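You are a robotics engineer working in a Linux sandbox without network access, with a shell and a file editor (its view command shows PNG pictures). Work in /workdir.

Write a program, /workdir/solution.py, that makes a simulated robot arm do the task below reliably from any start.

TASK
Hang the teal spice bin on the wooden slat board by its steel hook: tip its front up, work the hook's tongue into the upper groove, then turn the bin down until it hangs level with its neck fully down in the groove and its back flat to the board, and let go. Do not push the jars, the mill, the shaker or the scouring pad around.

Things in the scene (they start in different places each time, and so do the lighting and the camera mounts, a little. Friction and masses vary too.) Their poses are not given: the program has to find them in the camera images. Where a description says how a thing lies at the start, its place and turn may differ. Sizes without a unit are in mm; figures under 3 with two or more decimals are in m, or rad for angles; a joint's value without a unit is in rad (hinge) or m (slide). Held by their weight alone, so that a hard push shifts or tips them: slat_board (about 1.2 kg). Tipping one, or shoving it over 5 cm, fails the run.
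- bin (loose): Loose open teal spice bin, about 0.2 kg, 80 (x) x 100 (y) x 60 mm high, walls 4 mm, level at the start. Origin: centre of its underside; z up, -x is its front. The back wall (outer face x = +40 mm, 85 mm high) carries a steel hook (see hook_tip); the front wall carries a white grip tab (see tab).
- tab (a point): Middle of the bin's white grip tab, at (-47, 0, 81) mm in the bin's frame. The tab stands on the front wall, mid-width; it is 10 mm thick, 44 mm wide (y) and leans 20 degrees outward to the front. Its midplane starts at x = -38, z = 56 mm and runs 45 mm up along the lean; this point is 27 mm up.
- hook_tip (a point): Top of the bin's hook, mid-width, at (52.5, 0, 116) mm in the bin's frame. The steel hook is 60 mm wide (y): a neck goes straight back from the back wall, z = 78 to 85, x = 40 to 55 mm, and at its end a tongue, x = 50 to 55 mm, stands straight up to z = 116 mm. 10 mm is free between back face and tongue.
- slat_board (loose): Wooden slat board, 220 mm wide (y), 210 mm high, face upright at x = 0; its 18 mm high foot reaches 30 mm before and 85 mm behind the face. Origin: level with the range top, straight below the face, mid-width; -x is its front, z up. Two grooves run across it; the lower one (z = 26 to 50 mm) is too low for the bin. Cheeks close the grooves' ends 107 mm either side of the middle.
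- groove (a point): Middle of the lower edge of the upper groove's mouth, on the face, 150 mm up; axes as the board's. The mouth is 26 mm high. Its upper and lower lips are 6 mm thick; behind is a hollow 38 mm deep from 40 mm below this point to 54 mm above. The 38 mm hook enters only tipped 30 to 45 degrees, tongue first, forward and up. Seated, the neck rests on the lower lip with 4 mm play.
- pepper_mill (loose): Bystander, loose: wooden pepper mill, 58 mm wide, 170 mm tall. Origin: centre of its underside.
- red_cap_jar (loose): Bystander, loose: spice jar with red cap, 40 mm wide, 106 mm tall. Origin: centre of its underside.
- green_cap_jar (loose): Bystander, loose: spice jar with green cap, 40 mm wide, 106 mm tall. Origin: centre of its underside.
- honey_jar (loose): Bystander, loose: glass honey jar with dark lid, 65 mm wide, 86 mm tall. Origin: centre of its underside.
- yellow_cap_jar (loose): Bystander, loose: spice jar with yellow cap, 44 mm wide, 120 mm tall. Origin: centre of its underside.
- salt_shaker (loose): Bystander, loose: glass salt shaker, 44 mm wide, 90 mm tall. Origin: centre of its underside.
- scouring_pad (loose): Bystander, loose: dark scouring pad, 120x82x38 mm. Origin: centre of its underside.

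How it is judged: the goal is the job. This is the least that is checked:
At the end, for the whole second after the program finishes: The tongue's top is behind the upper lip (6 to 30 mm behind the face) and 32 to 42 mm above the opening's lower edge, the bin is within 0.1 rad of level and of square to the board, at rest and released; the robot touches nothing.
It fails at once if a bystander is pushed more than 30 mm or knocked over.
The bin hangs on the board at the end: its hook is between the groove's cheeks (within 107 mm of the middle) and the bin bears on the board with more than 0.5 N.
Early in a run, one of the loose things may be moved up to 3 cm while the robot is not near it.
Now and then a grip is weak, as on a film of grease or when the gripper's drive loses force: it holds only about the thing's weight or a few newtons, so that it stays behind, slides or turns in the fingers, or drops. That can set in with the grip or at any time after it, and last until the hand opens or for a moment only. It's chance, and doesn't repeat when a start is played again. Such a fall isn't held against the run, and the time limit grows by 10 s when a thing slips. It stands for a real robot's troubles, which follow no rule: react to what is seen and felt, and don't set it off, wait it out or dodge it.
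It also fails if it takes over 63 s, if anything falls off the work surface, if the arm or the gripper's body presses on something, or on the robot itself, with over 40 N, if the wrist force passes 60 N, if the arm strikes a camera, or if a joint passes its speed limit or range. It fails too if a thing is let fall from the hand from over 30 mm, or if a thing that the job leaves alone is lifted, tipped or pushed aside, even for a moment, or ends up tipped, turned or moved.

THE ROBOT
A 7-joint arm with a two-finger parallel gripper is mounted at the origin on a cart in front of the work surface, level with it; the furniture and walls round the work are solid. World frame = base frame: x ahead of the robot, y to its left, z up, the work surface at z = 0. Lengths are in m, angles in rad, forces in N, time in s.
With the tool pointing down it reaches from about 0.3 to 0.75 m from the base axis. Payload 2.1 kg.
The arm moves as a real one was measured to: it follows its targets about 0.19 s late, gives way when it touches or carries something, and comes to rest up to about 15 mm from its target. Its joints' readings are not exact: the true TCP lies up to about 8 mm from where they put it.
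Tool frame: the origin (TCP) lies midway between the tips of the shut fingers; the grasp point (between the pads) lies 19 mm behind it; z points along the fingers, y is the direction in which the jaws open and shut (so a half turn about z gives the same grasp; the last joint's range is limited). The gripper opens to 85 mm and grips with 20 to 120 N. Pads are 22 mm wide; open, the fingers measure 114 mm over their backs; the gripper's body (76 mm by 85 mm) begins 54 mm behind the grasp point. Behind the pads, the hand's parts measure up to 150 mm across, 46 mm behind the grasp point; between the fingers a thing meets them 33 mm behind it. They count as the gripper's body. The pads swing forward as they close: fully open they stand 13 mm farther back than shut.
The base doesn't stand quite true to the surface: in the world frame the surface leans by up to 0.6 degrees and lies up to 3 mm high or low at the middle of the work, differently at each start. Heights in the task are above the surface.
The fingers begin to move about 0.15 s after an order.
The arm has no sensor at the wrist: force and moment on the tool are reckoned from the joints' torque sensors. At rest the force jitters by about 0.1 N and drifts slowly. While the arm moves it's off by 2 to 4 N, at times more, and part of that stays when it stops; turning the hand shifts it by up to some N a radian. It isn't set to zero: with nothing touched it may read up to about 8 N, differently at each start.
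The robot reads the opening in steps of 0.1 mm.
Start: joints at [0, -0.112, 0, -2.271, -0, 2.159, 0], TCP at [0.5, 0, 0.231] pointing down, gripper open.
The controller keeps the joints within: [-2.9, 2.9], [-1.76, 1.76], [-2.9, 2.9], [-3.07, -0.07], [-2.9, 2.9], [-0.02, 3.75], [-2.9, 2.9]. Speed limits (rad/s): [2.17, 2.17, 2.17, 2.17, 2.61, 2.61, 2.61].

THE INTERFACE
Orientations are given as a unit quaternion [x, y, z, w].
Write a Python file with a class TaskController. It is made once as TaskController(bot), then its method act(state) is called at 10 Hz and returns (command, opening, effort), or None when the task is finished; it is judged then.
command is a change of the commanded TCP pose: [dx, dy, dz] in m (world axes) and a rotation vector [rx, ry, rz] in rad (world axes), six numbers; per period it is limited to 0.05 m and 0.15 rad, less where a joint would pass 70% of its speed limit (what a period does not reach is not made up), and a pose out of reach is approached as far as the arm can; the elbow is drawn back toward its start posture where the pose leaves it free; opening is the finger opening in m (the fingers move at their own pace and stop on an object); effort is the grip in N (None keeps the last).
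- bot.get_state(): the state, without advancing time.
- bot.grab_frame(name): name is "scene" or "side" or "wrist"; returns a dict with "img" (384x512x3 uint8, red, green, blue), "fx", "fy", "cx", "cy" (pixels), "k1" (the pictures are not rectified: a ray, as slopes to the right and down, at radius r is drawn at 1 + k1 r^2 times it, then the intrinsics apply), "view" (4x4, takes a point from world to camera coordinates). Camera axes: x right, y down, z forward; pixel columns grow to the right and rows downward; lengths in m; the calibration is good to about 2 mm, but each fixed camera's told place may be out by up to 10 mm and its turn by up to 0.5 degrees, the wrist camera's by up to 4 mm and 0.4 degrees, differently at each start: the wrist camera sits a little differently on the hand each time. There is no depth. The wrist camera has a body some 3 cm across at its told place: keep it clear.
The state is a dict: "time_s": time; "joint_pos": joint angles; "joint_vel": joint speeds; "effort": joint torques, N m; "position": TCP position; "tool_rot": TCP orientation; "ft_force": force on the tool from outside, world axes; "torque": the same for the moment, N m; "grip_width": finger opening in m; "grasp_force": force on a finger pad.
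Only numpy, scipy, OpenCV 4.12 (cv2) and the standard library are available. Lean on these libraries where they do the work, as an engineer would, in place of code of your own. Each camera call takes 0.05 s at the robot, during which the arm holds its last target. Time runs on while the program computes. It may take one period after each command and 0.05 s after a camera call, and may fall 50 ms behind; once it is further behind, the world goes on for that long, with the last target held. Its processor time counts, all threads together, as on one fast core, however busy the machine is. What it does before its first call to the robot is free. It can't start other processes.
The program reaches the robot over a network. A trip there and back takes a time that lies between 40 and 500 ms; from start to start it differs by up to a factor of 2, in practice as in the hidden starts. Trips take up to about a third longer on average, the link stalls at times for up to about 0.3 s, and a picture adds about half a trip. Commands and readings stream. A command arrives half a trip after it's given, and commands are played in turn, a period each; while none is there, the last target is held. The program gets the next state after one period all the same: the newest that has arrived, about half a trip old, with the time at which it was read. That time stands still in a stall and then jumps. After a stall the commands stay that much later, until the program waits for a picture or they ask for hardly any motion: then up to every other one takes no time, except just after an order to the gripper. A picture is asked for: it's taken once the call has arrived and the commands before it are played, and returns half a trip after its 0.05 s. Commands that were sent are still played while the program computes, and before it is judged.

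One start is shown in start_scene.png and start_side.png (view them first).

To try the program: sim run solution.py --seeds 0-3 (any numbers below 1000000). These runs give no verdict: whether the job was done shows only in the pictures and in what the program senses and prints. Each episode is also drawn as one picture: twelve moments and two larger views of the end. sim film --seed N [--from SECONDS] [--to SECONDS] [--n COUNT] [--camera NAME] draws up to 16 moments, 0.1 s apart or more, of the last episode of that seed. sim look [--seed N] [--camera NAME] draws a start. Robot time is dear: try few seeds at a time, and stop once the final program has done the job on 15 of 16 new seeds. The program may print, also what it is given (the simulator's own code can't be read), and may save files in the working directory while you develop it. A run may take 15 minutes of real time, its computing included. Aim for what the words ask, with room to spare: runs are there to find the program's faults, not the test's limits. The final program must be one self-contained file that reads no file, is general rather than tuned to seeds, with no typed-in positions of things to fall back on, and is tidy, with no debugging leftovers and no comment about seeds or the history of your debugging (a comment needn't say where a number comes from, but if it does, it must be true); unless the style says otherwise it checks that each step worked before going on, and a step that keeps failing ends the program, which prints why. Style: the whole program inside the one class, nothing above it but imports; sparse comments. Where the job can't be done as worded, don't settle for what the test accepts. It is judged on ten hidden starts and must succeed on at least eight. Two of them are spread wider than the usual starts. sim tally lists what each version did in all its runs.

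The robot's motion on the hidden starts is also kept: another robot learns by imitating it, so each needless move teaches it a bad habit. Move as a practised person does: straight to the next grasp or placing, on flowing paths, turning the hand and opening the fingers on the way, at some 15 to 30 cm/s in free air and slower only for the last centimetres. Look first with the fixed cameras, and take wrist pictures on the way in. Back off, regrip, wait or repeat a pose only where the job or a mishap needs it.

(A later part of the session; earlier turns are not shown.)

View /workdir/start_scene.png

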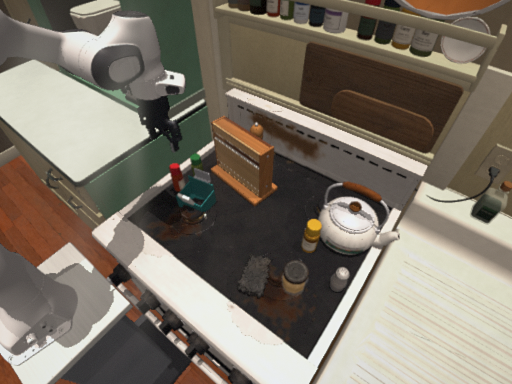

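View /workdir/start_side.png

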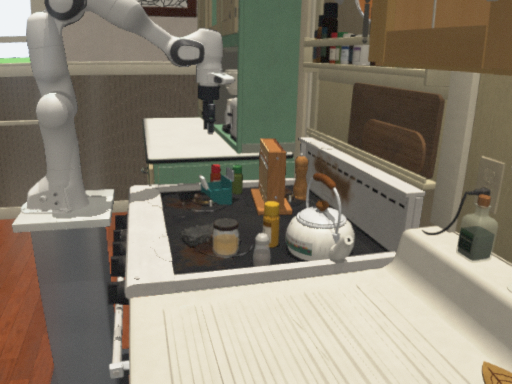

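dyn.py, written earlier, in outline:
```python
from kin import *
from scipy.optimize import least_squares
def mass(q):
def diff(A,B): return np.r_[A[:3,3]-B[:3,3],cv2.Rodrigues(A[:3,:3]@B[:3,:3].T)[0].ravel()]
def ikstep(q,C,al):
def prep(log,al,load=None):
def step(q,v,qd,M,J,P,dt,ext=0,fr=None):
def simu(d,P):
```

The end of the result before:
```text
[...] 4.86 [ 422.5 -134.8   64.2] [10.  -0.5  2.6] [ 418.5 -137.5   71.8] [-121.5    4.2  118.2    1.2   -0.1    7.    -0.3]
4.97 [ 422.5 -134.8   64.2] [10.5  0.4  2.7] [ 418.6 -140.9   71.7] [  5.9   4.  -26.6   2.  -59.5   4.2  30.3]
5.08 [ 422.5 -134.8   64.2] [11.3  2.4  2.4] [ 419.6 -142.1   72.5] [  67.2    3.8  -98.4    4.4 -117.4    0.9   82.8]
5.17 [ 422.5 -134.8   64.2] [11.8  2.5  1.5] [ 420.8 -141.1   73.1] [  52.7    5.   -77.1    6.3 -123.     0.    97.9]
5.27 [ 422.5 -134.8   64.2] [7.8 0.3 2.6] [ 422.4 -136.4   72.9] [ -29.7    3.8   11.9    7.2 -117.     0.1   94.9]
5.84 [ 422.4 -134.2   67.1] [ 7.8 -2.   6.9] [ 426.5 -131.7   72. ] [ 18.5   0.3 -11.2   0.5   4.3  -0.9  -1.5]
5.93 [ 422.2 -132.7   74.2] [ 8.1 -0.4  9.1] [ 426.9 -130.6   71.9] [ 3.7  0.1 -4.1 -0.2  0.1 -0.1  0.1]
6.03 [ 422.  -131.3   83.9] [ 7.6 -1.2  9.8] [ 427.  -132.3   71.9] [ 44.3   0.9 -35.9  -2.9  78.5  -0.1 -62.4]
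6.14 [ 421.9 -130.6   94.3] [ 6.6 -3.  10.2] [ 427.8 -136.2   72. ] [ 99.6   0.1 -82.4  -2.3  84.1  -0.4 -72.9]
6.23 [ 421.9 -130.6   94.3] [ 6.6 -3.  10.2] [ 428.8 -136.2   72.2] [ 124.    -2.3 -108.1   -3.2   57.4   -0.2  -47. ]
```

```bash
cd /workdir; cat > t6.py <<'E'
from dyn import *
np.set_printoptions(precision=2)
log=pickle.load(open('d/r56666.pk','rb'))[0];qd=log[0]['st']['joint_pos']
for l in log:
    q=l['st']['joint_pos'];qd=ikstep(qd,l['cmd'],.05);print(round(l['st']['time_s'],2),q,qd[[0,1,2,4]],np.degrees(diff(l['cmd'],l['goal'])[3:]),np.degrees(l['miss'][3:]),np.linalg.svd(fk(q,L)[1])[1][-1].round(3))
E
python3 t6.py; sim film --seed 4 --from 3.5 --to 7 --n 12
```

```text
0.0 [ 0.   -0.11  0.   -2.27  0.    2.16 -0.  ] [-0.   -0.13 -0.    0.01] [ 0.52 -1.11 -1.44] [0. 0. 0.] 0.21
0.65 [ 0.   -0.11 -0.   -2.27  0.    2.16  0.  ] [-0.01 -0.16 -0.01  0.02] [ 0.76 -1.34 -3.05] [-0. -0.  0.] 0.21
0.75 [ 0.   -0.11  0.   -2.27  0.    2.16 -0.  ] [-0.02 -0.18 -0.01  0.03] [ 0.93 -1.62 -4.43] [ 0.01 -0.08 -0.12] 0.21
0.86 [-0.   -0.11 -0.   -2.27  0.    2.16  0.  ] [-0.04 -0.21 -0.01  0.04] [ 1.07 -1.87 -5.64] [ 0.02 -0.17 -0.12] 0.21
0.96 [-0.   -0.11 -0.   -2.28  0.    2.17  0.02] [-0.05 -0.25 -0.02  0.06] [ 1.21 -2.09 -6.68] [ 0.14 -0.4   0.01] 0.211
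1.06 [-0.01 -0.12 -0.   -2.29  0.    2.18  0.06] [-0.07 -0.28 -0.02  0.07] [ 1.32 -2.29 -7.57] [ 0.3  -0.52  0.01] 0.212
1.16 [-0.02 -0.14 -0.01 -2.32  0.01  2.2   0.11] [-0.09 -0.32 -0.01  0.08] [ 1.41 -2.46 -8.29] [ 0.37 -0.63 -0.08] 0.214
1.26 [-0.03 -0.16 -0.01 -2.36  0.02  2.23  0.18] [-0.12 -0.36 -0.01  0.1 ] [ 1.48 -2.6  -8.87] [ 0.42 -0.73 -0.34] 0.216
1.36 [-0.04 -0.19 -0.01 -2.4   0.03  2.26  0.26] [-0.15 -0.4  -0.    0.11] [ 1.53 -2.72 -9.27] [ 0.41 -0.7  -0.19] 0.218
1.46 [-0.06 -0.23 -0.01 -2.44  0.05  2.29  0.34] [-0.18 -0.44  0.01  0.12] [ 1.56 -2.8  -9.51] [ 0.4  -0.68 -0.05] 0.22
1.57 [-0.08 -0.27 -0.01 -2.5   0.06  2.34  0.44] [-0.21 -0.47  0.03  0.13] [ 1.48 -2.84 -9.56] [ 0.36 -0.68 -0.01] 0.222
1.66 [-0.1  -0.3  -0.01 -2.55  0.07  2.37  0.54] [-0.24 -0.51  0.05  0.14] [ 1.38 -2.85 -9.46] [ 0.35 -0.8  -0.51] 0.222
1.76 [-0.13 -0.34 -0.01 -2.6   0.08  2.41  0.64] [-0.27 -0.53  0.07  0.15] [ 1.31 -2.84 -9.22] [ 0.19 -0.81 -0.39] 0.221
1.87 [-0.16 -0.38 -0.01 -2.66  0.09  2.46  0.75] [-0.31 -0.56  0.09  0.16] [ 1.2  -2.79 -8.83] [ 0.03 -0.84 -0.41] 0.215
1.95 [-0.18 -0.41  0.   -2.7   0.1   2.49  0.84] [-0.34 -0.57  0.11  0.16] [ 1.06 -2.7  -8.26] [-0.08 -0.8  -0.1 ] 0.209
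2.06 [-0.22 -0.45  0.02 -2.75  0.11  2.54  0.96] [-0.36 -0.58  0.13  0.17] [ 0.89 -2.58 -7.54] [-0.13 -0.84 -0.17] 0.2
2.17 [-0.25 -0.48  0.04 -2.8   0.12  2.58  1.07] [-0.39 -0.58  0.14  0.18] [ 0.69 -2.43 -6.65] [-0.18 -0.86 -0.23] 0.191
2.26 [-0.28 -0.51  0.06 -2.84  0.13  2.61  1.16] [-0.4  -0.58  0.15  0.18] [ 0.49 -2.24 -5.59] [-0.25 -0.82 -0.02] 0.183
2.37 [-0.32 -0.53  0.09 -2.87  0.14  2.65  1.26] [-0.41 -0.56  0.16  0.18] [ 0.28 -2.01 -4.37] [-0.28 -0.81 -0.03] 0.175
2.47 [-0.35 -0.55  0.11 -2.9   0.15  2.68  1.33] [-0.42 -0.51  0.16  0.17] [ 0.25 -1.37 -2.95] [-0.29 -0.76  0.09] 0.168
2.55 [-0.37 -0.55  0.13 -2.93  0.15  2.7   1.38] [-0.4  -0.49  0.14  0.17] [ 0.22 -1.17 -1.41] [-0.25 -0.75 -0.04] 0.163
2.66 [-0.39 -0.56  0.15 -2.95  0.16  2.73  1.44] [-0.4  -0.4   0.13  0.16] [ 0.26 -0.46 -0.75] [-0.25 -0.75 -0.04] 0.158
3.02 [-0.42 -0.51  0.16 -2.98  0.18  2.82  1.48] [-0.4  -0.29  0.13  0.15] [0.35 0.15 0.48] [-0.19 -0.53  0.59] 0.151
3.11 [-0.42 -0.5   0.16 -2.98  0.18  2.82  1.48] [-0.4  -0.2   0.13  0.14] [ 0.14 -0.01  0.9 ] [-0.28 -0.71  0.51] 0.151
3.23 [-0.42 -0.49  0.16 -2.98  0.18  2.84  1.48] [-0.38 -0.17  0.11  0.15] [ 0.07 -0.68  0.72] [-0.24 -0.6   0.52] 0.151
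3.32 [-0.42 -0.46  0.16 -2.97  0.18  2.87  1.48] [-0.42 -0.12  0.14  0.11] [-0.57 -0.74  0.75] [-0.24 -0.6   0.52] 0.151
3.67 [-0.42 -0.21  0.17 -2.91  0.18  3.05  1.46] [-0.45 -0.12  0.17  0.09] [-0.52 -1.18 -0.15] [-0.71 -0.67  0.17] 0.111
3.77 [-0.42 -0.18  0.17 -2.9   0.18  3.06  1.46] [-0.47 -0.09  0.18  0.07] [-0.54 -1.21 -0.12] [-0.97 -1.    0.03] 0.101
3.87 [-0.43 -0.17  0.17 -2.9   0.17  3.07  1.46] [-0.53 -0.05  0.23  0.03] [-0.52 -1.17 -0.03] [-0.88 -0.88  0.02] 0.094
3.97 [-0.45 -0.15  0.19 -2.9   0.16  3.09  1.46] [-0.78 -0.02  0.47 -0.02] [-0.48 -1.26 -0.05] [-0.32 -0.59 -0.24] 0.084
3.97 [-0.45 -0.15  0.19 -2.9   0.16  3.09  1.46] [-1.07 -0.    0.88  0.4 ] [-0.51 -1.3  -0.05] [-0.32 -0.59 -0.24] 0.084
3.97 [-0.45 -0.15  0.19 -2.9   0.16  3.09  1.46] [-1.47  0.13  0.89 -1.48] [-0.55 -1.36 -0.05] [-0.32 -0.59 -0.24] 0.084
4.27 [-0.56 -0.1   0.28 -2.9   0.08  3.16  1.52] [-1.43  0.14  0.87 -1.44] [-0.28 -1.62 -0.03] [ 0.44 -0.44 -0.  ] 0.043
4.37 [-0.58 -0.08  0.3  -2.9   0.07  3.17  1.53] [-1.4   0.15  0.84 -1.47] [-0.26 -1.81 -0.01] [ 0.34 -0.62  0.06] 0.035
4.47 [-0.65 -0.07  0.36 -2.89  0.04  3.18  1.56] [-1.38  0.13  0.81 -1.45] [-0.2  -2.01  0.38] [ 0.46 -0.64 -0.08] 0.026
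4.57 [-0.78 -0.06  0.48 -2.89 -0.01  3.19  1.59] [-1.36  0.12  0.79 -1.43] [ 0.01 -2.1   0.42] [ 0.64 -0.68 -0.11] 0.018
4.67 [-0.92 -0.05  0.62 -2.89 -0.03  3.2   1.61] [-1.34  0.12  0.77 -1.43] [ 0.31 -2.2   0.44] [ 0.77 -0.77 -0.01] 0.013
4.78 [-1.08 -0.04  0.78 -2.88 -0.03  3.2   1.61] [-1.31  0.12  0.74 -1.42] [ 0.53 -2.36  0.49] [ 0.78 -0.81  0.18] 0.009
4.86 [-1.2  -0.04  0.9  -2.88 -0.03  3.21  1.61] [-1.29  0.12  0.72 -1.41] [ 0.71 -2.5   0.53] [ 0.78 -0.76  0.23] 0.007
4.97 [-1.26 -0.03  0.94 -2.88 -0.06  3.22  1.62] [-1.26  0.12  0.69 -1.41] [ 0.88 -2.61  0.43] [ 0.95 -0.57  0.06] 0.006
5.08 [-1.22 -0.03  0.87 -2.88 -0.15  3.22  1.68] [-1.23  0.12  0.67 -1.42] [ 1.18 -2.7  -0.23] [ 1.04 -0.38 -0.23] 0.005
5.17 [-1.16 -0.02  0.78 -2.87 -0.26  3.22  1.76] [-1.21  0.12  0.65 -1.42] [ 1.2  -2.65  0.1 ] [ 0.95 -0.18 -0.39] 0.004
5.27 [-1.16 -0.02  0.76 -2.87 -0.37  3.22  1.85] [-1.21  0.1   0.65 -1.32] [ 0.5  -1.99  0.15] [ 0.95 -0.18 -0.39] 0.003
5.84 [-1.08  0.    0.65 -2.84 -0.58  3.22  2.04] [-1.21  0.05  0.67 -1.18] [-0.55 -2.01  0.31] [-0.36  0.52  0.41] 0.002
5.93 [-1.07  0.    0.64 -2.84 -0.57  3.22  2.04] [-0.56 -0.04  0.23 -0.15] [-0.77 -2.46  0.49] [-0.33  0.51  0.38] 0.002
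6.03 [-1.06  0.    0.63 -2.84 -0.55  3.22  2.02] [-0.29 -0.08 -0.09 -0.34] [-0.92 -2.38  0.52] [-0.34  0.49  0.64] 0.002
6.14 [-0.97  0.    0.56 -2.85 -0.44  3.22  1.93] [-0.24 -0.12 -0.13 -0.3 ] [-1.11 -1.85  0.44] [-0.31  0.44  0.78] 0.002
6.23 [-0.87  0.    0.47 -2.85 -0.38  3.22  1.87] [-0.24 -0.12 -0.13 -0.3 ] [-1.11 -1.85  0.44] [-0.31  0.44  0.78] 0.002
picture: /workdir/pics/part_0_4.png
```

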